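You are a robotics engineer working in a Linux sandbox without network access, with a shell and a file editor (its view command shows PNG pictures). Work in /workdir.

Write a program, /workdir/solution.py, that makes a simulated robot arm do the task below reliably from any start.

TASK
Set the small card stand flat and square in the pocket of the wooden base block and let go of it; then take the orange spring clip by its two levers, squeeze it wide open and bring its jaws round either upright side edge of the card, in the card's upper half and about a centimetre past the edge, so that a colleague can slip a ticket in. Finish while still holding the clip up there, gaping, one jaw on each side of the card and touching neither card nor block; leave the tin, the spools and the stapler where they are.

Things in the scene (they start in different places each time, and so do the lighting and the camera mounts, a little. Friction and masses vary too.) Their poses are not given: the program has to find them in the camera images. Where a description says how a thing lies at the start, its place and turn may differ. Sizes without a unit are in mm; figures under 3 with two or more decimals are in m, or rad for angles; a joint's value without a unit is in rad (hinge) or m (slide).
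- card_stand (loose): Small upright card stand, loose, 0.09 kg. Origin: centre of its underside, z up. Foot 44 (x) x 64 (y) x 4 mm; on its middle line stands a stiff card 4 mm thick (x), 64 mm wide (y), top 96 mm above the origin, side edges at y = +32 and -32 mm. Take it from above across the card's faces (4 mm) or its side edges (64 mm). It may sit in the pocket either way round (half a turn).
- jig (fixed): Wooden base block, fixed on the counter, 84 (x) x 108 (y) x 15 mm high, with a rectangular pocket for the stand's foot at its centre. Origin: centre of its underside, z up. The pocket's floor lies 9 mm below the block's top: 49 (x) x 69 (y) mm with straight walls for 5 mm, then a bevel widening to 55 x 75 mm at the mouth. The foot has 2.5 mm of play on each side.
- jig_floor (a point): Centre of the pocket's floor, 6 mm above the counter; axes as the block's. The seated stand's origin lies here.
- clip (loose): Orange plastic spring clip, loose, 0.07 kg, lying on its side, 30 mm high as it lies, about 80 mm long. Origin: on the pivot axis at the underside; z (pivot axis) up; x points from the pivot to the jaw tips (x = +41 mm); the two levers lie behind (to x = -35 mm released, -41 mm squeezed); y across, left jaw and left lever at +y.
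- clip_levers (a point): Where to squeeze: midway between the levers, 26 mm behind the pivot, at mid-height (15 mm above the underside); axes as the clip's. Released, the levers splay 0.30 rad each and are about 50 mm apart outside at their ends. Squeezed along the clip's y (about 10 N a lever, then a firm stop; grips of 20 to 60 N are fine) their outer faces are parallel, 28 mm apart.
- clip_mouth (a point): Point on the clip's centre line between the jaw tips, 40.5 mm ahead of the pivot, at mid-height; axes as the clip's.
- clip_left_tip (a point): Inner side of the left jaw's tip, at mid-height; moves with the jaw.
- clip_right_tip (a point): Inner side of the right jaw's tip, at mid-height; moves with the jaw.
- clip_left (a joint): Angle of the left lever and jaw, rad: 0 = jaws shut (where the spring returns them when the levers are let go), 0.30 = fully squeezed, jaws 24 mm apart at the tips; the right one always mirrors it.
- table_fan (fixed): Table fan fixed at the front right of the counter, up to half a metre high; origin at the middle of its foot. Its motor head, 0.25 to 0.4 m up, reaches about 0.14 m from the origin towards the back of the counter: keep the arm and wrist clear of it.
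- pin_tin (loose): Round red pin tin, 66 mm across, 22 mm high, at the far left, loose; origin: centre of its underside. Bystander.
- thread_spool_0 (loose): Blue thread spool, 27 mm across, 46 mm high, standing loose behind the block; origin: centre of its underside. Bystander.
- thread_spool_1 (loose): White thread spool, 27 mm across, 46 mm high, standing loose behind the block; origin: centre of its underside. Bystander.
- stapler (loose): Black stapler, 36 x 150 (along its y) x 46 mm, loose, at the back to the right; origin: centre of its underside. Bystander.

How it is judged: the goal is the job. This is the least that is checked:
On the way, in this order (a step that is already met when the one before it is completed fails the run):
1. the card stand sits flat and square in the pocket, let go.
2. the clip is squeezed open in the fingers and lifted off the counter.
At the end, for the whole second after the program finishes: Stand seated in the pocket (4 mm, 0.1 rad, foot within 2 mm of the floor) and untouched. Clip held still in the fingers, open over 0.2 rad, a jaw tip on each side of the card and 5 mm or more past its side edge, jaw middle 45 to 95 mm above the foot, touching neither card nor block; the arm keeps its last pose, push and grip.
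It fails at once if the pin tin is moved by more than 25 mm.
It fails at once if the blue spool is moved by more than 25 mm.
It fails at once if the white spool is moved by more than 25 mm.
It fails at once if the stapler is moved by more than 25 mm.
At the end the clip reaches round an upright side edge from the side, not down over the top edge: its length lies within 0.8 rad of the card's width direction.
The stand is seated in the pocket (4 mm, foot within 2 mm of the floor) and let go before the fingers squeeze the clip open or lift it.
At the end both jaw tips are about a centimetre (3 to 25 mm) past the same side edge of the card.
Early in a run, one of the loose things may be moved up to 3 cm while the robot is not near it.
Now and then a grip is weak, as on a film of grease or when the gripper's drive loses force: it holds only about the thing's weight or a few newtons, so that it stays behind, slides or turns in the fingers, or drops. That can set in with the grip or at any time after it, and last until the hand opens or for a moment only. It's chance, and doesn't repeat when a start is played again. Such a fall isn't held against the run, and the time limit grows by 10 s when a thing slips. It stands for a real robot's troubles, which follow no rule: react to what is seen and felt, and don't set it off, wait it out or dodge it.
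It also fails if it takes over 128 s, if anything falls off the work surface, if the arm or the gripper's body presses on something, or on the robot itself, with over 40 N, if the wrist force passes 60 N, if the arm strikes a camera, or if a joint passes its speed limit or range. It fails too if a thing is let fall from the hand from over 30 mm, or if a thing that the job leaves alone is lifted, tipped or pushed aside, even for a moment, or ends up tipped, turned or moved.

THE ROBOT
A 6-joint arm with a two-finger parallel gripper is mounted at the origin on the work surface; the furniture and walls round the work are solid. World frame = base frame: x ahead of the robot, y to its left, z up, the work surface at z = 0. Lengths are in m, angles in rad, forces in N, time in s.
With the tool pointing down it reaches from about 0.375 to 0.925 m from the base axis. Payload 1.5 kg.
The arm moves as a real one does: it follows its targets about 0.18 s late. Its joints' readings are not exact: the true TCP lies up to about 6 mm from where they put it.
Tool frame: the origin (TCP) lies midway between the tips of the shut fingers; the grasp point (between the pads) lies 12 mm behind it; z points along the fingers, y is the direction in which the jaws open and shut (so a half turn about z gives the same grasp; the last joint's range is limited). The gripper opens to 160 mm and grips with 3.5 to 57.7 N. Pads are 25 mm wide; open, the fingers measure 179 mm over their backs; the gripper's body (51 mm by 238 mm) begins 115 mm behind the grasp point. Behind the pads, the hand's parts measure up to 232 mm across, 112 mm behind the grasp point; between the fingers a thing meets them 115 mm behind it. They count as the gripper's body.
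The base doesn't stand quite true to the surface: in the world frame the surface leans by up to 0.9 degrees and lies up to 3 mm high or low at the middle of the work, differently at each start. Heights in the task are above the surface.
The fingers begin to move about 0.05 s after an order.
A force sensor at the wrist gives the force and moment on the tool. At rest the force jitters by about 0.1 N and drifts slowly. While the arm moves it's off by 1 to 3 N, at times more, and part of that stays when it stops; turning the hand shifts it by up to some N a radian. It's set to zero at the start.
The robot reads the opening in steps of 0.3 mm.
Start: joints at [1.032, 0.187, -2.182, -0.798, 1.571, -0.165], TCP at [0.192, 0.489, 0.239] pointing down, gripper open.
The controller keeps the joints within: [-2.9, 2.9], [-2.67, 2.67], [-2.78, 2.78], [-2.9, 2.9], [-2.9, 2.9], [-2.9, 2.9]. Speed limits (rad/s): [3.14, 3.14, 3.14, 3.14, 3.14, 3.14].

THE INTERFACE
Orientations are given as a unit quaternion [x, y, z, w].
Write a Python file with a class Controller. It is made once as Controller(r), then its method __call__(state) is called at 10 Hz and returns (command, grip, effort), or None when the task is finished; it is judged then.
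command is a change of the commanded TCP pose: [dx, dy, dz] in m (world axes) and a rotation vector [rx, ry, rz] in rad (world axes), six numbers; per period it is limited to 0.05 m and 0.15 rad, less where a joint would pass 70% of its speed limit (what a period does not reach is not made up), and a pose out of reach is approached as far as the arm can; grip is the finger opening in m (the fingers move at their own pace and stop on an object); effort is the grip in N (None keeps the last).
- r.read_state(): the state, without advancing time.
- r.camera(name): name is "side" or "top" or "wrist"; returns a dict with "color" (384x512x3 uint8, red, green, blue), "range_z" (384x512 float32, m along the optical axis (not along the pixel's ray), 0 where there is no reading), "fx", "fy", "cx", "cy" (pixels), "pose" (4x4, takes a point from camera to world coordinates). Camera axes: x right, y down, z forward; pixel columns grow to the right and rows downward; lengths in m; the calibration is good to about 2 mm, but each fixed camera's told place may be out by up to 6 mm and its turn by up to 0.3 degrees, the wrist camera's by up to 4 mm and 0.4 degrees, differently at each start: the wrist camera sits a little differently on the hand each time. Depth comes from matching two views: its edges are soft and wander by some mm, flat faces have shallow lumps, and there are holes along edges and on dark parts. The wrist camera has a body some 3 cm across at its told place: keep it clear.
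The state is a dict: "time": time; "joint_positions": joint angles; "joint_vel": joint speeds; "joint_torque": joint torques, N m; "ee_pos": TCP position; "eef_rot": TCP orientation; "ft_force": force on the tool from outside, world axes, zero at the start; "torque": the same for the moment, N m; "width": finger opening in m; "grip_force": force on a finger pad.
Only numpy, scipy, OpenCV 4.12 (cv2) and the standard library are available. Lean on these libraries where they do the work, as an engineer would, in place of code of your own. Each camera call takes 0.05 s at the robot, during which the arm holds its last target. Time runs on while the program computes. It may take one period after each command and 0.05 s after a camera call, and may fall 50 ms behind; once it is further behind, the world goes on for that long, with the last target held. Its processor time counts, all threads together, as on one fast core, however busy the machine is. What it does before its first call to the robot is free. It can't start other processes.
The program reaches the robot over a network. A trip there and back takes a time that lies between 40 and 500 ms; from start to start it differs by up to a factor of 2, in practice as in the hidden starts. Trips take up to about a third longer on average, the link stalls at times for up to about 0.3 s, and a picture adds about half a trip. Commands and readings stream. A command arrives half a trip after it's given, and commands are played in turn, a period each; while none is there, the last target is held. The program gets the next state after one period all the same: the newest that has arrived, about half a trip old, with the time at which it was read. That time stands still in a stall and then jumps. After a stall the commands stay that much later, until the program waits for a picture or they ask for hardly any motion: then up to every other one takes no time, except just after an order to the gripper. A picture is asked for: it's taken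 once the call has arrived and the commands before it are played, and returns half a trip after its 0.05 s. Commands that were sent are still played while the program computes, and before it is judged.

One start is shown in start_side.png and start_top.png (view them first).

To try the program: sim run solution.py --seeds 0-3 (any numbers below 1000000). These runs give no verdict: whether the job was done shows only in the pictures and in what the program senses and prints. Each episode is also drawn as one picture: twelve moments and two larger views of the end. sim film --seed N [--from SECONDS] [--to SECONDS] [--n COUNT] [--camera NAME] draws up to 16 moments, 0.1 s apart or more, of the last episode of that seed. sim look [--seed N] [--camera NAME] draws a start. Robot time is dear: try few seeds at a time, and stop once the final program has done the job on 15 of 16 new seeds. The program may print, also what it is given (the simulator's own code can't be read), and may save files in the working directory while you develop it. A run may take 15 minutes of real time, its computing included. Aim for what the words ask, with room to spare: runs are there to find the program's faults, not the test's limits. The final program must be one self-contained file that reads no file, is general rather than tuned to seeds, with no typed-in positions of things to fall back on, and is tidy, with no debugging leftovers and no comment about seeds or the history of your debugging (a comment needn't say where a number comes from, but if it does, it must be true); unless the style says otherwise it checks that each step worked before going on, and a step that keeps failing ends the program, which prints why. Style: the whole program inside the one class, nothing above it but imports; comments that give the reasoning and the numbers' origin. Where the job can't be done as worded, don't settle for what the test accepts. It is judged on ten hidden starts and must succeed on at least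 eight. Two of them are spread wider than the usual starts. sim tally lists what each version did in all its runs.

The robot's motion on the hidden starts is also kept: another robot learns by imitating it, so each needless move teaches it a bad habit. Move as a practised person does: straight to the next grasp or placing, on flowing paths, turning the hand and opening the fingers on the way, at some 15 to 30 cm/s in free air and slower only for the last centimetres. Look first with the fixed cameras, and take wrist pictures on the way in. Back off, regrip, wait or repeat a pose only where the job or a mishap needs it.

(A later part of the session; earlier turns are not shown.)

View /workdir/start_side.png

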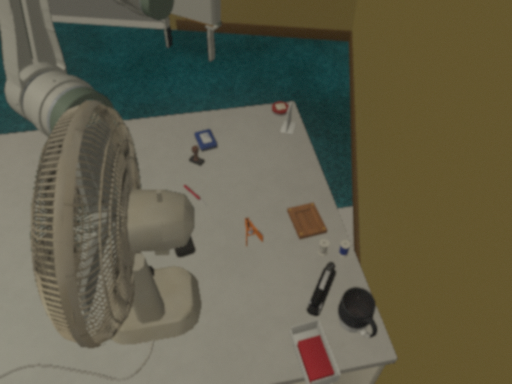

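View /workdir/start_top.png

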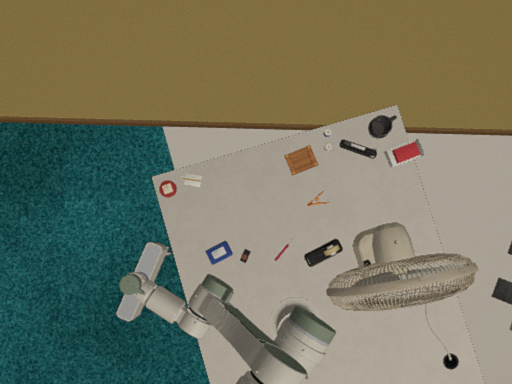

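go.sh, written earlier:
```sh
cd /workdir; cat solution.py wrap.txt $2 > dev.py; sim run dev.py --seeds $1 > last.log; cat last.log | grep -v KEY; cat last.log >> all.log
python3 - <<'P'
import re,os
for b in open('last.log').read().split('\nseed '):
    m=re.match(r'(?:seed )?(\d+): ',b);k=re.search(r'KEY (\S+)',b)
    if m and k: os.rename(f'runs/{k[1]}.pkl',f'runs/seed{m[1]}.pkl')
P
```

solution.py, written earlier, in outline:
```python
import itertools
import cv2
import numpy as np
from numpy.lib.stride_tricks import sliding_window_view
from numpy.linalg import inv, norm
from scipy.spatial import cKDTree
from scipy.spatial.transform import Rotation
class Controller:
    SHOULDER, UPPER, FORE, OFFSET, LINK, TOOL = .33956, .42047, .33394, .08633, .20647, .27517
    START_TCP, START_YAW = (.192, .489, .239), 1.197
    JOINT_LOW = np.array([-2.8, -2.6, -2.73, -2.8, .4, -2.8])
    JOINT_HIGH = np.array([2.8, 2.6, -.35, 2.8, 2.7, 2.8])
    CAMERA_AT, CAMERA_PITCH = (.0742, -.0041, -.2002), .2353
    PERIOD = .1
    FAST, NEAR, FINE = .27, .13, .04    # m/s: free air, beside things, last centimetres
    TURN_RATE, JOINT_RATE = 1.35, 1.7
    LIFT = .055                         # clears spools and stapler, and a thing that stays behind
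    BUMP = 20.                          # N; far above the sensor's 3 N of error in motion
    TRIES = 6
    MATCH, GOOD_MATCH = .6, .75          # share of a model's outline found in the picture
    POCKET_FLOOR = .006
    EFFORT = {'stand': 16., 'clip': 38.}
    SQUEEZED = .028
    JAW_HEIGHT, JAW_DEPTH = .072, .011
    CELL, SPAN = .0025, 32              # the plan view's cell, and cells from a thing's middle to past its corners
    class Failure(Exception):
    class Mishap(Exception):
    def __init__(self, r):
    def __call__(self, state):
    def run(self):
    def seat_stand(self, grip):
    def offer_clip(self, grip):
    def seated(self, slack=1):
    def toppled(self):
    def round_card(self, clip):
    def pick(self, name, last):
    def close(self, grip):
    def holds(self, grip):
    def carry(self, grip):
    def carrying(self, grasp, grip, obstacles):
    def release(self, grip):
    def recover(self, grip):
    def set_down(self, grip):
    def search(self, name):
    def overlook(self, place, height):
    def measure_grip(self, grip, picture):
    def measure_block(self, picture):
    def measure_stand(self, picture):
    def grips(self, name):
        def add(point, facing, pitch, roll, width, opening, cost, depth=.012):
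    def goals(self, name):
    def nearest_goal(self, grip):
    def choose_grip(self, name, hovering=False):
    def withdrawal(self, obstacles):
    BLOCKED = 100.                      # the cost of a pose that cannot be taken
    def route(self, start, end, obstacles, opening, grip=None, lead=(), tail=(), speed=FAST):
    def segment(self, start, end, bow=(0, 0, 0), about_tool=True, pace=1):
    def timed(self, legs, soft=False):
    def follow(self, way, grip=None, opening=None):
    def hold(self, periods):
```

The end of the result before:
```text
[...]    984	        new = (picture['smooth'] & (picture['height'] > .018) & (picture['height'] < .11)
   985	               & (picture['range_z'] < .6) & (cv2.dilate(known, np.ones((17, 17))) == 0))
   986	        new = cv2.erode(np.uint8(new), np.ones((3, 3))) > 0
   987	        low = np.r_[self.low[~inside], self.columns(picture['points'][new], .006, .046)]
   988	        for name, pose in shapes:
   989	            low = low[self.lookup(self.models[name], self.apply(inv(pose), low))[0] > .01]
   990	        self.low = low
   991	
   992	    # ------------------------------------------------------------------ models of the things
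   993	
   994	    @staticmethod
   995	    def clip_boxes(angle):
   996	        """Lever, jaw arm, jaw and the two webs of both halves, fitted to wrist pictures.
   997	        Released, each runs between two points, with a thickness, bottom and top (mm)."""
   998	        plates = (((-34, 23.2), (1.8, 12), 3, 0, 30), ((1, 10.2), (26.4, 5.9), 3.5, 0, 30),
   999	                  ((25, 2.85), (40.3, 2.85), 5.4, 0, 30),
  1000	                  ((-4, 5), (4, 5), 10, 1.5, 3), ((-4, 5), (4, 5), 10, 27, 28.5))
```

```bash
cd /workdir && cat -n solution.py | sed -n '256,266p;698,790p;1000,1200p'; cat go.sh; cat wrap.txt; cat replay.py; cat off.py; cat stress.py; cat lg.py
```

View /workdir/pics/part_1_101.png

```text
   256	        if height < .01:
   257	            return
   258	        obstacles = self.obstacles(grip['name'])
   259	        if grip['name'] == 'clip' and self.gap('stand', self.apply(thing, np.array([.04, 0, .015]))) < .015:
   260	            start = self.shifted(start, -.035 * thing[:3, 0])
   261	            lead = [(self.segment(self.target, start), self.NEAR)]
   262	        shifts = np.array(list(itertools.product(np.linspace(-.15, .15, 11), repeat=2)))
   263	        spots = np.array([self.on_table(self.shifted(thing, (*shift, 0)), self.plane) for shift in shifts])
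   264	        # Keep off the counter's edge, unless it has only just been lifted from there.
   265	        at_edge = np.array([cv2.pointPolygonTest(self.outline, tuple(spot[:2, 3]), True) < .06
   266	                            and norm(spot[:2, 3] - self.things[grip['name']][:2, 3]) > .015 for spot in spots])
   698	    def footprints(self, name):
   699	        """For every turn of a thing: its cells in the plan view, a ring round them, and both."""
   700	        cells = np.dstack(np.mgrid[-self.SPAN:self.SPAN + 1, -self.SPAN:self.SPAN + 1]) * self.CELL
   701	        plan = cKDTree(self.thinned(self.models[name]['surface'] * (1, 1, 0), .0005)[:, :2])
   702	        footprints = []
   703	        for yaw in np.linspace(0, 2 * np.pi if name == 'clip' else np.pi, 48, endpoint=False):
   704	            local = cells @ self.pose(turn=(0, 0, yaw))[:2, :2]
   705	            gap = plan.query(local, distance_upper_bound=.02)[0]
   706	            inside, ring = gap < .0015, (gap > .003) & (gap < .011)
   707	            if name == 'stand':         # the card's shaded face may hide the foot's middle
   708	                inside &= np.abs(local[..., 0]) > .007
   709	            footprints.append((yaw, inside.ravel() / inside.sum(), ring.ravel() / ring.sum(), gap < .014))
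   710	        return [np.array(column, np.float32) for column in zip(*footprints)]
   711	
   712	    def match(self, name, feature, margin):
   713	        """The best cell and turn of a thing's footprint, and the cells it covers."""
   714	        size, play = np.array(feature.shape), 8
   715	        half = self.SPAN + play
   716	        feature, margin = np.pad(feature, half), np.pad(margin, half)
   717	        # Only the few densest patches of the feature are tried.
   718	        density = cv2.blur(cv2.blur(feature, (17, 17)), (17, 17))[half:-half, half:-half]
   719	        peaks = np.argwhere((density == cv2.dilate(density, np.ones((25, 25)))) & (density > .05))
   720	        peaks = sorted(peaks, key=lambda p: -density[tuple(p)])[:1 if name == 'block' else 6]
   721	        yaws, insides, rings, covers = self.prints[name]
   722	        best, cell, turn = .25, None, None
   723	        for i, j in peaks:
   724	            features, margins = (sliding_window_view(image[i:i + 2 * half + 1, j:j + 2 * half + 1],
   725	                                                     covers.shape[1:]).reshape(-1, insides.shape[1])
   726	                                 for image in (feature, margin))
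   727	            scores = (features @ insides.T - margins @ rings.T).reshape(2 * play + 1, 2 * play + 1, -1)
   728	            if scores.max() > best:
   729	                di, dj, turn = np.unravel_index(scores.argmax(), scores.shape)
   730	                best, cell = scores.max(), np.clip((i + di - play, j + dj - play), 0, size - 1)
   731	        if cell is None:
   732	            raise self.Failure(f'the {name} is not to be seen from above')
   733	        covered = np.clip(np.argwhere(covers[turn]) - self.SPAN + cell, 0, size - 1)
   734	        return tuple(cell), yaws[turn], tuple(covered.T)
   735	
   736	    def tall_things(self, *pictures):
   737	        """Points on the fan, the wall and whatever else stands higher than the spools."""
   738	        points = np.concatenate([p['points'][p['smooth'] & (p['height'] > .06)] for p in pictures])
   739	        points = self.thinned(points[np.all(np.abs(points - (.55, 0, .3)) < (.45, .7, .45), 1)], .01)
   740	        # Leave out the stand, the arm and its base column, and stray readings.
   741	        start = self.target[None]
   742	        skeleton = self.kinematics(start)[1]
   743	        arm = np.r_[self.arm_spheres(start, skeleton)[0][0], [self.target[:3, 3] + (0, 0, .05)],
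   744	                    np.linspace((0, 0, self.SHOULDER), skeleton[0][0], 8) + .12 * skeleton[3]]
   745	        points = points[(cKDTree(arm).query(points)[0] > .12) & (norm(points[:, :2], axis=1) > .135)
   746	                        & (norm(points[:, :2] - self.things['stand'][:2, 3], axis=1) > .055)]
   747	        points = points[cKDTree(points).query(points, 5)[0][:, -1] < .018]
   748	        # Undersides are not seen, so what is seen is taken to reach 0.12 m further down.
   749	        return self.columns(points, .012, .12)
   750	
   751	    # ------------------------------------------------------------------ wrist camera
   752	
   753	    def take(self, camera):
   754	        """A picture with its points in the world and their heights above the counter."""
   755	        picture = dict(self.r.camera(camera))
   756	        depth = picture['range_z']
   757	        rows, columns = np.indices(depth.shape, dtype=np.float32)
   758	        rays = np.dstack([(columns - picture['cx']) / picture['fx'], (rows - picture['cy']) / picture['fy'],
   759	                          np.ones_like(depth)])
   760	        picture['local'] = np.float32(rays * depth[..., None])
   761	        points = picture['points'] = cv2.transform(picture['local'], picture['pose'][:3])
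   762	        # Depth is smeared across edges; such pixels show as steep.
   763	        picture['smooth'] = (depth > 0) & (cv2.morphologyEx(depth, cv2.MORPH_GRADIENT, np.ones((3, 3)))
   764	                                           < .035 * depth)
   765	        # The counter is the plane that most points near z = 0 lie on.
   766	        sample = points[::4, ::4][picture['smooth'][::4, ::4]]
   767	        sample = sample[(np.abs(sample[:, 2]) < .035) & (norm(sample[:, :2], axis=1) < .9)]
   768	        plane = np.array([0, 0, np.median(sample[:, 2])])
   769	        for _ in range(5):
   770	            off = np.abs(self.height(sample, plane))
   771	            near = sample[off < 2 * np.median(off)]
   772	            plane = np.linalg.lstsq(np.c_[near[:, :2], np.ones(len(near))], near[:, 2], rcond=None)[0]
   773	        picture['plane'], picture['height'] = plane, self.height(points, plane)
   774	        return picture
   775	
   776	    def look(self):
   777	        """A wrist picture, with the hand masked out and the warm colours (wood, clip) marked."""
   778	        picture = self.take('wrist')
   779	        self.state = self.r.read_state()
   780	        picture['tool'] = picture['pose'] @ inv(self.mount)
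   781	        # What stands on the counter rises or sinks with this better measure of it.
   782	        change, self.plane = picture['plane'] - self.plane, picture['plane']
   783	        self.low[:, 2] += self.low[:, :2] @ change[:2] + change[2]
   784	        self.things = {name: self.shifted(pose, (0, 0, pose[:2, 3] @ change[:2] + change[2]))
   785	                       for name, pose in self.things.items()}
   786	        seen = picture['range_z'] > 0
   787	        picture['nearest'] = cv2.erode(np.where(seen, picture['range_z'], np.float32(9)), np.ones((5, 5)))
   788	
   789	        # Colours are taken relative to the counter's own, which takes out the lighting.
   790	        colour = picture['log'] = np.log(cv2.GaussianBlur(np.float32(picture['color']), (0, 0), .8) + 8)
  1000	                  ((-4, 5), (4, 5), 10, 1.5, 3), ((-4, 5), (4, 5), 10, 27, 28.5))
  1001	        boxes = []
  1002	        for side, (start, end, thickness, bottom, top) in itertools.product((1, -1), plates):
  1003	            start, end = (complex(*p) * np.exp(1j * angle) for p in (start, end))
  1004	            middle = (start + end) / 2
  1005	            boxes.append((np.array((middle.real, side * middle.imag, (bottom + top) / 2)) / 1e3,
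  1006	                          np.array((abs(end - start), thickness, top - bottom)) / 2e3, side * np.angle(end - start)))
  1007	        return boxes
  1008	
  1009	    def make_model(self, boxes):
  1010	        """Faces, edge spots, surface points and a distance grid of (centre, half size, yaw) boxes."""
  1011	        boxes = [(self.pose(centre, (0, 0, yaw)), np.array(half)) for centre, half, yaw in boxes]
  1012	
  1013	        def buried(points):
  1014	            return np.any([np.all(np.abs(self.apply(inv(box), points)) < half, 1) for box, half in boxes], 0)
  1015	
  1016	        def spread(half, step):
  1017	            count = int(np.ceil(2 * half / step))
  1018	            return (np.arange(count) + .5) * 2 * half / count - half
  1019	
  1020	        faces, edges, surface = [], [], []
  1021	        for (box, half), k in itertools.product(boxes, range(3)):
  1022	            order = [(k + 1) % 3, (k + 2) % 3, k]
  1023	            (a, b, c), (ha, hb, hc) = box[:3, order].T, half[order]
  1024	            for sign in (1, -1):
  1025	                centre = box[:3, 3] + sign * hc * c
  1026	                faces.append((centre, (a, b, sign * c), (ha, hb, 0)))
  1027	                spots = centre + np.array(list(itertools.product(spread(ha, .002), spread(hb, .002)))) @ (a, b)
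  1028	                surface.append(spots[~buried(spots + .0003 * sign * c)])
  1029	            for sa, sb in itertools.product((1, -1), repeat=2):
  1030	                spots = box[:3, 3] + sa * ha * a + sb * hb * b + np.outer(spread(hc, .002), c)
  1031	                seam = .0004 * (sa * a - sb * b)    # where two boxes join there is no edge
  1032	                edges += [(p, c, sa * a, sb * b) for p in spots[~buried(spots + seam) & ~buried(spots - seam)]]
  1033	        surface = np.random.default_rng(0).permutation(np.concatenate(surface))
  1034	        corner = surface.min(0) - .024
  1035	        cells = np.moveaxis(np.indices(np.int32((surface.max(0) + .024 - corner) / .002) + 1), 0, -1)
  1036	        nearest = surface[cKDTree(surface).query(corner + .002 * cells)[1]]
  1037	        edges = [np.array(column) for column in zip(*edges)]
  1038	        return {'boxes': boxes, 'faces': [np.array(column) for column in zip(*faces)], 'edges': edges,
  1039	                'surface': surface, 'sparse': self.thinned(edges[0], .012), 'corner': corner, 'nearest': nearest}
  1040	
  1041	    @staticmethod
  1042	    def lookup(model, points):
  1043	        """Distance to, and place of, the model's nearest surface point, to about a millimetre."""
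  1044	        cells = np.clip(np.int32((points - model['corner']) / .002 + .5), 0, np.array(model['nearest'].shape[:3]) - 1)
  1045	        nearest = model['nearest'][cells[..., 0], cells[..., 1], cells[..., 2]]
  1046	        return norm(points - nearest, axis=-1), nearest
  1047	
  1048	    def gap(self, name, points):
  1049	        return self.lookup(self.models[name], self.apply(inv(self.things[name]), points))[0]
  1050	
  1051	    # ------------------------------------------------------------------ geometry
  1052	
  1053	    @staticmethod
  1054	    def pose(at=(0, 0, 0), turn=(0, 0, 0)):
  1055	        pose = np.eye(4)
  1056	        pose[:3, :3], pose[:3, 3] = cv2.Rodrigues(np.array(turn, float))[0], at
  1057	        return pose
  1058	
  1059	    @staticmethod
  1060	    def apply(pose, points):
  1061	        return points @ pose[:3, :3].T + pose[:3, 3]
  1062	
  1063	    @staticmethod
  1064	    def shifted(poses, by):
  1065	        poses = poses.copy()
  1066	        poses[..., :3, 3] += by
  1067	        return poses
  1068	
  1069	    @staticmethod
  1070	    def angle(a, b):
  1071	        return np.arccos(np.clip((np.sum(a[..., :3, :3] * b[..., :3, :3], (-1, -2)) - 1) / 2, -1, 1))
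  1072	
  1073	    @staticmethod
  1074	    def height(points, plane):
  1075	        return points[..., 2] - plane[0] * points[..., 0] - plane[1] * points[..., 1] - plane[2]
  1076	
  1077	    def on_table(self, pose, plane):
  1078	        """The pose with the same place and heading, flat on the counter."""
  1079	        at = pose[:3, 3] - (0, 0, self.height(pose[:3, 3], plane))
  1080	        return (self.pose(at, (plane[1], -plane[0], 0))
  1081	                @ self.pose(turn=(0, 0, np.arctan2(pose[1, 0], pose[0, 0]))))
  1082	
  1083	    def project(self, picture, points):
  1084	        local = self.apply(inv(picture['pose']), points)
  1085	        focal, centre = (picture['fx'], picture['fy']), (picture['cx'], picture['cy'])
  1086	        return local[..., :2] / local[..., 2:] * focal + centre, local[..., 2]
  1087	
  1088	    @staticmethod
  1089	    def thinned(points, step):
  1090	        """One point of each grid cell."""
  1091	        keys = np.int64(np.floor(points / step)) @ (1, 1 << 16, 1 << 32)
  1092	        return points[np.unique(keys, return_index=True)[1]]
  1093	
  1094	    def columns(self, points, step, depth):
  1095	        """The points, continued downwards by depth or to the counter."""
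  1096	        points = self.thinned(points, step)
  1097	        points = np.concatenate([points - (0, 0, d) for d in np.arange(0, depth, 1.5 * step)])
  1098	        return self.thinned(points[self.height(points, self.plane) > .006], step)
cd /workdir; cat solution.py wrap.txt $2 > dev.py; sim run dev.py --seeds $1 > last.log; cat last.log | grep -v KEY; cat last.log >> all.log
python3 - <<'P'
import re,os
for b in open('last.log').read().split('\nseed '):
    m=re.match(r'(?:seed )?(\d+): ',b);k=re.search(r'KEY (\S+)',b)
    if m and k: os.rename(f'runs/{k[1]}.pkl',f'runs/seed{m[1]}.pkl')
P

import pickle, time
Base = Controller
class Controller(Base):
    def __init__(s, r):
        s.L = []; s.P = []; s.last = None
        class RR:
            def camera(_, n):
                p = r.camera(n); s.P.append(dict(name=n, pic=p, state=r.read_state(), things={k: v.copy() for k, v in s.things.items()}, fits=[], target=s.target)); return p
            def read_state(_): return r.read_state()
        Base.__init__(s, RR())
    def fit(s, model, guess, picture, *a, **k):
        T, q = Base.fit(s, model, guess, picture, *a, **k)
        n = [k for k, v in s.models.items() if v is model][0]; d = inv(guess) @ T
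        s.P[-1]['fits'].append((n, guess, T, q))
        print('  %.1f fit %s q=%.2f d=%s rot=%s' % (s.state['time'], n, q, (d[:3, 3] * 1e3).round(1), np.degrees(Rotation.from_matrix(d[:3, :3]).as_rotvec()).round(1)))
        return T, q
    def choose_grip(s, name, *a, **k):
        t = time.process_time(); g = Base.choose_grip(s, name, *a, **k); z = -(s.things[name] @ g['tool'])[:3, 2]
        print('  grip %s at %s w%.0f lean %.0f az %.0f n=%d cpu %.2f' % (name, s.things[name][:3, 3].round(3), g['width'] * 1e3, np.degrees(np.arccos(z[2])), np.degrees(np.arctan2(z[1], z[0])), len(g['way']), time.process_time() - t))
        return g
    def __call__(s, st):
        try: c = Base.__call__(s, st)
        except Exception:
            import traceback; print(traceback.format_exc()); c = None
        s.L.append((dict(st), s.target, s.opening))
        if c is None:
            if 'stand' in s.things:
                d = inv(s.things['block']) @ s.things['stand']; print('  seat', (d[:3, 3] * 1e3).round(1), d[1, 0].round(3))
            k = '%.5f' % s.P[0]['pic']['pose'][0, 3]; print('KEY', k)
            pickle.dump((s.L, s.P), open('/workdir/runs/%s.pkl' % k, 'wb'))
        return c
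from off import *
from numpy.linalg import inv
f=Fake();c=Controller(f);T0=c.target
def load(s,t):
    L,P=pickle.load(open(f'runs/seed{s}.pkl','rb'));f.d={p['name']:p['pic'] for p in P[:2]};c.things={};c.target=T0;c.survey()
    for i,p in enumerate(P[2:],2):
        f.d={'wrist':p['pic'],'state':p['state']};pic=c.look();c.target=p['target']
        if i+1<len(P): c.things=dict(P[i+1]['things'])
        else:
            for n in set(x[0] for x in p['fits']): c.things[n]=max([x for x in p['fits'] if x[0]==n],key=lambda x:x[3])[2]
        if p['state']['width']>.04: c.update_map(pic)
        if abs(p['state']['time']-t)<.3: return pic
if __name__=='__main__':
    load(sys.argv[1],float(sys.argv[2]));name=sys.argv[3];ro=c.route
    def route(*a,**k):
        t=time.time();r=ro(*a,**k);print(' route',a[0][:3,3],a[1][:3,3],len(a),round(r[1],2),round(time.time()-t,3),c.risk(r[0],a[2],a[3],a[4] if len(a)>4 else None).round(1));return r
    c.route=route;print(c.things[name],c.plane)
    try: g=c.choose_grip(name);print(desc(c,g,name))
    except c.Failure:
        G=c.grips(name);gr=c.things[name]@np.array([g['tool'] for g in G]);r=c.risk(gr,c.obstacles(name),np.array([g['opening'] for g in G]))
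        for g,x,T,q in zip(G,r,gr,c.kinematics(gr)[0]):
            if T[2,2]<-.4 and g['width']>.01: print(desc(c,g,name),x.round(1),c.height(T[:3,3],c.plane).round(4),q.round(1))
import pickle,glob,time,sys,cv2,numpy as np
from solution import Controller
np.set_printoptions(precision=3,suppress=True,linewidth=200)
class Fake:
    def __init__(s,d=None): s.d=d
    def camera(s,n): return s.d[n]
    def read_state(s): return s.d['state']
def yaw(T): return np.arctan2(T[1,0],T[0,0])
def draw(c,im,pic,name,T,col=(0,255,0),k=1):
    px=c.project(pic,c.apply(T,c.models[name]['edges'][0]))[0]
    for u,v in px: cv2.circle(im,(int((u+.5)*k),int((v+.5)*k)),0,col,-1)
def desc(c,g,name):
    T=c.things[name]@g['tool'];z=-T[:3,2]
    return 'w%.0f lean %2.0f az %4.0f roll %.2f'%(g['width']*1e3,np.degrees(np.arccos(z[2])),np.degrees(np.arctan2(z[1],z[0])),T[2,1])
if __name__=='__main__':
  f=Fake();c=Controller(f);T0=c.target;ims=[]
  for fn in sorted(glob.glob('fix/*')):
    f.d=pickle.load(open(fn,'rb'));c.things={};c.target=T0
    t=time.process_time();c.survey();t1=time.process_time()
    im=cv2.resize(f.d['top']['color'][...,::-1].copy(),None,fx=2,fy=2)
    for n,T in c.things.items(): draw(c,im,f.d['top'],n,T,k=2)
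    for u,v in c.project(f.d['top'],c.low[c.low[:,2]<.02])[0]: cv2.circle(im,(int(u*2),int(v*2)),0,(255,0,255))
    ims.append(im[230:520,290:800])
    o='%s %.2fs '%(fn[4:7],t1-t)+' '.join('%s%s'%(n[0],np.r_[T[:2,3],yaw(T)].round(2)) for n,T in c.things.items())+' %d %d'%(len(c.low),len(c.tall))
    try:
      for name in('stand','clip'):
        t=time.process_time();g=c.choose_grip(name)
        o+=' | %.2fs %s n=%d'%(time.process_time()-t,desc(c,g,name),len(g['way']))
        ob=c.obstacles(name);o+=' r %.1f %.1f %.1f'%(c.risk(g['way'][5:],ob,g['opening']).max(),c.risk((c.things[name]@g['tool'])[None],ob,g['opening'])[0],c.risk(g['station'][None],ob,g['width'])[0])
        c.target=g['station'];c.target=c.nearest_goal(g);c.things[name]=c.target@g['held']
    except c.Failure as e: o+=str(e)
    print(o)
  ims+=[ims[0]*0]*(-len(ims)%4)
  cv2.imwrite('pics/m.png',np.vstack([np.hstack(ims[i:i+4]) for i in range(0,len(ims),4)]))
from off import *
f=Fake();c=Controller(f);T0=c.target;rng=np.random.default_rng(int(sys.argv[1]));res=[]
for fn in sorted(glob.glob('fix/*'))[int(sys.argv[1])::3]:
    f.d=pickle.load(open(fn,'rb'));c.things={};c.target=T0;c.survey();base=dict(c.things)
    for k in range(6):
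        c.things=dict(base);name='lying'
        while True:
            p=np.array([rng.uniform(.41,.66),rng.uniform(-.3,-.08) if name!='lying' else rng.uniform(-.15,.35),0])
            T=c.on_table(c.pose(p,(0,0,rng.uniform(-np.pi,np.pi))),c.plane);n='stand' if name=='lying' else name
            if c.obstacles(n).query(T[:3,3]+(0,0,.012))[0]>(.065 if name!='lying' else .1): break
        if name=='lying': T=T@(c.pose((-.04,0,.0215),(0,1.78,0)) if rng.random()<.7 else c.pose((0,.04,.032),(np.pi/2,0,0)))
        c.things[n]=T;c.target=T0
        if name=='clip':
            c.things['stand']=c.goals('stand')[0][0];c.target=c.things['stand']@c.pose((0,0,.085),(0,0,-np.pi/2 if c.things['stand'][0,0]>0 else np.pi/2))@c.pose(turn=(0,-.2,0))@c.pose(turn=(np.pi,0,0))
        t=time.process_time()
        try:
            g=c.choose_grip(n);dt=time.process_time()-t;ob=c.obstacles(n)
            r=max(c.risk(g['way'][6:],ob,g['opening']).max(),c.risk(c.carrying(T@g['tool'],g,ob)[0],ob,g['width'],g).max())
            print(name,p[:2].round(2),'%.1f'%yaw(T),desc(c,g,n),'risk %.1f cpu %.2f'%(r,dt))
        except c.Failure as e: print(name,p[:2].round(2),'%.1f'%yaw(T),'FAIL risk 999')
import pickle,sys,numpy as np
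np.set_printoptions(precision=1,suppress=True,linewidth=200)
L,P=pickle.load(open(f'runs/seed{sys.argv[1]}.pkl','rb'))
for st,T,o in L:
    if float(sys.argv[2])<=st['time']<=float(sys.argv[3]): print('%.2f'%st['time'],st['ee_pos']*1e3,(T[:3,3]-st['ee_pos'])*1e3,'F',st['ft_force'],'M',st['torque']*100,'w %.1f/%.0f g %.1f'%(st['width']*1e3,o*1e3,st['grip_force']))
```

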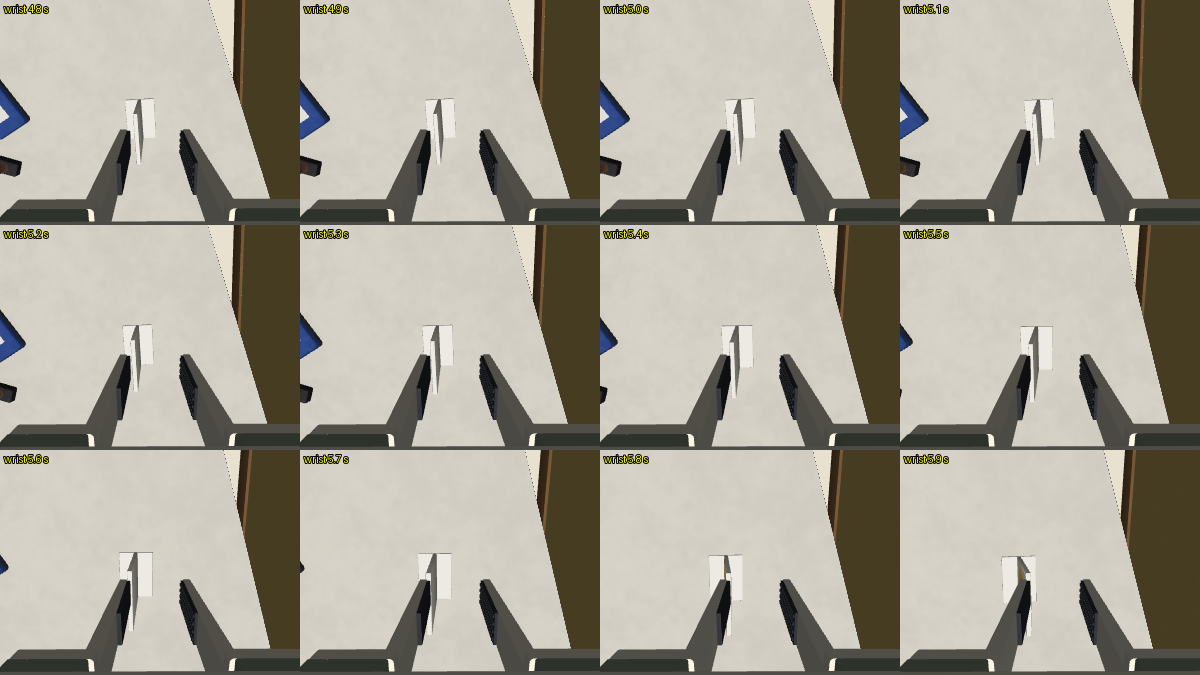

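```bash
cd /workdir && grep -n -A14 "^seed 101" all.log | head -40; ls runs; sim film --seed 101 --from 3.5 --to 5.9 --n 12 --camera wrist | tail -2
```

```text
709:seed 101: stopped at 5.90 s: the force at the wrist passed 60 N (5.9 s, 0.36 s of it while the program computed)
710-  peaks (forces smoothed over 0.04 s; joint_speed as a share of its limit): {'wrist_N': 60.27, 'joint_speed': 0.22}
711-  printed:
712-      grip stand at [0.508 0.28  0.001] w4 lean 1 az 157 n=19 cpu 0.17
713-      4.3 fit stand q=0.99 d=[-1.6  7.8 -1.6] rot=[ 0.1  0.2 -0.2]
714-      grip stand at [0.511 0.277 0.004] w4 lean 1 az 166 n=10 cpu 0.18
715-seed 102: ran (28.39 s, 1.02 s of it while the program computed)
716-  peaks (forces smoothed over 0.04 s; joint_speed as a share of its limit): {'wrist_N': 6.55, 'joint_speed': 0.45}
717-  printed:
718-      grip stand at [0.5   0.192 0.   ] w4 lean 10 az 9 n=21 cpu 0.16
719-      4.1 fit stand q=0.98 d=[  0.3 -11.7  -2.1] rot=[-0.1 -0.2  0.4]
720-      grip stand at [ 0.495  0.186 -0.001] w4 lean 9 az 10 n=10 cpu 0.18
721-    6.4 s: the grip on the stand has given
722-      8.2 fit stand q=1.00 d=[-1.  11.7 -1.1] rot=[-0.4 -0.   0.6]
723-      grip stand at [ 0.474  0.182 -0.001] w4 lean 9 az 10 n=9 cpu 0.16
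--
866:seed 101 drawn, picture: /workdir/pics/film_48_101.png
867-seed 102 drawn, picture: /workdir/pics/film_48_102.png
868-seed 103 drawn, picture: /workdir/pics/film_48_103.png
869-seed 104 drawn, picture: /workdir/pics/film_48_104.png
870-seed 105 drawn, picture: /workdir/pics/film_48_105.png
871-seed 106 drawn, picture: /workdir/pics/film_48_106.png
872-seed 107 drawn, picture: /workdir/pics/film_48_107.png
873-8 run
seed0.pkl
seed1.pkl
seed10.pkl
seed100.pkl
seed102.pkl
seed103.pkl
seed104.pkl
seed105.pkl
seed106.pkl
seed107.pkl
seed13.pkl
seed17.pkl
seed2.pkl
seed3.pkl
seed4.pkl
seed5.pkl
seed7.pkl
seed8.pkl
picture: /workdir/pics/part_2_101.png
```

View /workdir/pics/part_2_101.png

```bash
cd /workdir && cat > chk.py <<'E'
import pickle,glob,numpy as np
from scipy.spatial.transform import Rotation as R
np.set_printoptions(precision=1,suppress=True,linewidth=200)
from solution import Controller
c=Controller(None)
for f in sorted(glob.glob('runs/seed*.pkl')):
    L,P=pickle.load(open(f,'rb'))
    print(f,L[0][0]['ee_pos']*1e3,L[0][0]['joint_positions'].round(3).tolist(),'end',(L[-1][1][:3,3]-L[-1][0]['ee_pos'])*1e3, [((p['target'][:3,3]-p['state']['ee_pos'])*1e3).round(1).tolist() for p in P[2:5]])
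E
python3 chk.py
```

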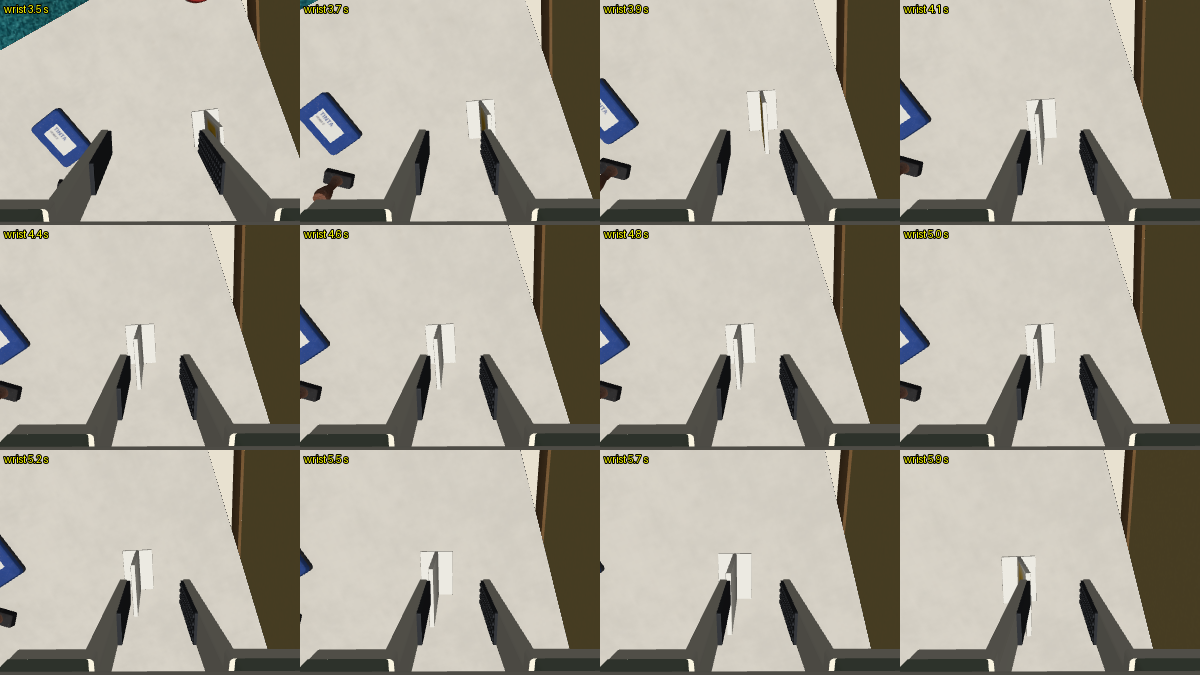

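```text
runs/seed0.pkl [190.9 487.3 237.3] [1.032, 0.187, -2.182, -0.792, 1.571, -0.165] end [-4.3 -8.8  0.3] [[1.7, -0.1, 0.7], [-0.1, -0.7, -0.3], [0.2, 0.3, 0.4]]
runs/seed1.pkl [188.4 483.4 231.1] [1.032, 0.192, -2.189, -0.792, 1.571, -0.165] end [-4.   8.6  0.3] [[2.0, -0.2, 0.8], [-2.4, -2.7, -0.8], [0.3, 0.2, 0.5]]
runs/seed10.pkl [188.6 483.8 233.7] [1.032, 0.187, -2.19, -0.792, 1.571, -0.165] end [0.3 0.3 0.5] [[1.4, -0.1, 0.4], [0.3, 0.3, 0.5], [0.3, 0.3, 0.5]]
runs/seed100.pkl [188.7 483.8 233.7] [1.032, 0.187, -2.19, -0.792, 1.571, -0.165] end [ 0.4  0.4 -0.6] [[1.7, -1.0, 1.5], [0.2, 1.3, 0.2], [0.3, 0.3, 0.5]]
runs/seed102.pkl [188.5 483.4 231.1] [1.032, 0.192, -2.189, -0.792, 1.571, -0.165] end [ 3.  13.7  0.7] [[2.5, -1.2, 0.5], [0.5, 0.3, 0.8], [0.2, 0.4, 0.5]]
runs/seed103.pkl [188.8 483.8 233.8] [1.032, 0.187, -2.19, -0.792, 1.571, -0.165] end [  5.9 -13.9   1.3] [[1.7, -1.1, 1.7], [-0.3, 0.9, -0.1], [0.1, 0.3, 0.4]]
runs/seed104.pkl [188.4 483.4 231.1] [1.032, 0.193, -2.189, -0.792, 1.571, -0.165] end [ -5.  -13.5   0.4] [[1.1, -0.7, 0.6], [-0.1, 1.1, -0.2], [0.1, 0.2, 0.4]]
runs/seed105.pkl [188.6 483.7 233.7] [1.032, 0.187, -2.19, -0.792, 1.571, -0.165] end [ 0.5  0.2 -0.9] [[1.7, 0.1, 0.7], [0.3, -0.5, 0.1], [0.3, 0.3, 0.5]]
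runs/seed106.pkl [188.8 483.8 233.8] [1.032, 0.187, -2.19, -0.792, 1.571, -0.165] end [ -0.4 -11.3   0.2] [[1.0, -1.2, 0.4], [-0.3, 0.6, 0.4], [0.3, 0.3, 0.5]]
runs/seed107.pkl [190.6 486.8 234.4] [1.032, 0.192, -2.182, -0.792, 1.571, -0.165] end [-2.6 12.2  0.4] [[1.5, 0.1, 1.5], [1.0, -0.8, 0.5], [0.2, 0.2, 0.4]]
runs/seed13.pkl [188.7 483.8 233.8] [1.032, 0.187, -2.19, -0.792, 1.571, -0.165] end [-1.4 -8.   1.3] [[2.0, 0.2, 1.2], [0.2, -0.1, -0.7], [0.3, 0.2, 0.5]]
runs/seed17.pkl [188.5 483.4 231.1] [1.032, 0.193, -2.189, -0.792, 1.571, -0.165] end [ -1.9 -13.9   0.7] [[1.5, -0.9, 1.2], [-1.2, -0.9, -0.5], [0.6, -0.1, 0.8]]
runs/seed2.pkl [190.6 486.9 234.4] [1.032, 0.193, -2.182, -0.792, 1.571, -0.165] end [ 6.7 15.2  0.7] [[1.3, -0.5, 0.2], [0.1, -0.5, -0.3], [0.3, 0.2, 0.5]]
runs/seed3.pkl [188.8 483.8 233.8] [1.032, 0.187, -2.19, -0.792, 1.571, -0.165] end [ 0.7 -5.9  0.5] [[1.9, -0.3, 0.4], [2.9, -5.1, -1.3], [0.3, 0.1, 0.4]]
runs/seed4.pkl [188.4 483.3 231.1] [1.032, 0.192, -2.189, -0.792, 1.571, -0.165] end [4.3 9.4 0.5] [[2.0, -0.5, 0.6], [-1.4, -1.4, -0.5], [0.3, 0.2, 0.5]]
runs/seed5.pkl [190.8 487.4 237.3] [1.032, 0.187, -2.182, -0.792, 1.571, -0.165] end [ -3.6 -15.8  -0.2] [[1.1, -0.7, 1.2], [-0.2, 0.7, -0.6], [-0.4, 0.6, -0.2]]
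runs/seed7.pkl [188.6 483.4 231.1] [1.032, 0.193, -2.189, -0.792, 1.571, -0.165] end [ 4.2 14.3  0.6] [[1.5, -0.6, 0.3], [0.3, 0.2, 0.5], [0.3, 0.2, 0.5]]
runs/seed8.pkl [190.5 486.8 234.4] [1.032, 0.193, -2.182, -0.792, 1.571, -0.165] end [  4.4 -13.5   0.6] [[1.1, -1.4, 2.4], [-1.4, 0.7, -1.4], [-1.5, 0.6, -1.2]]
```

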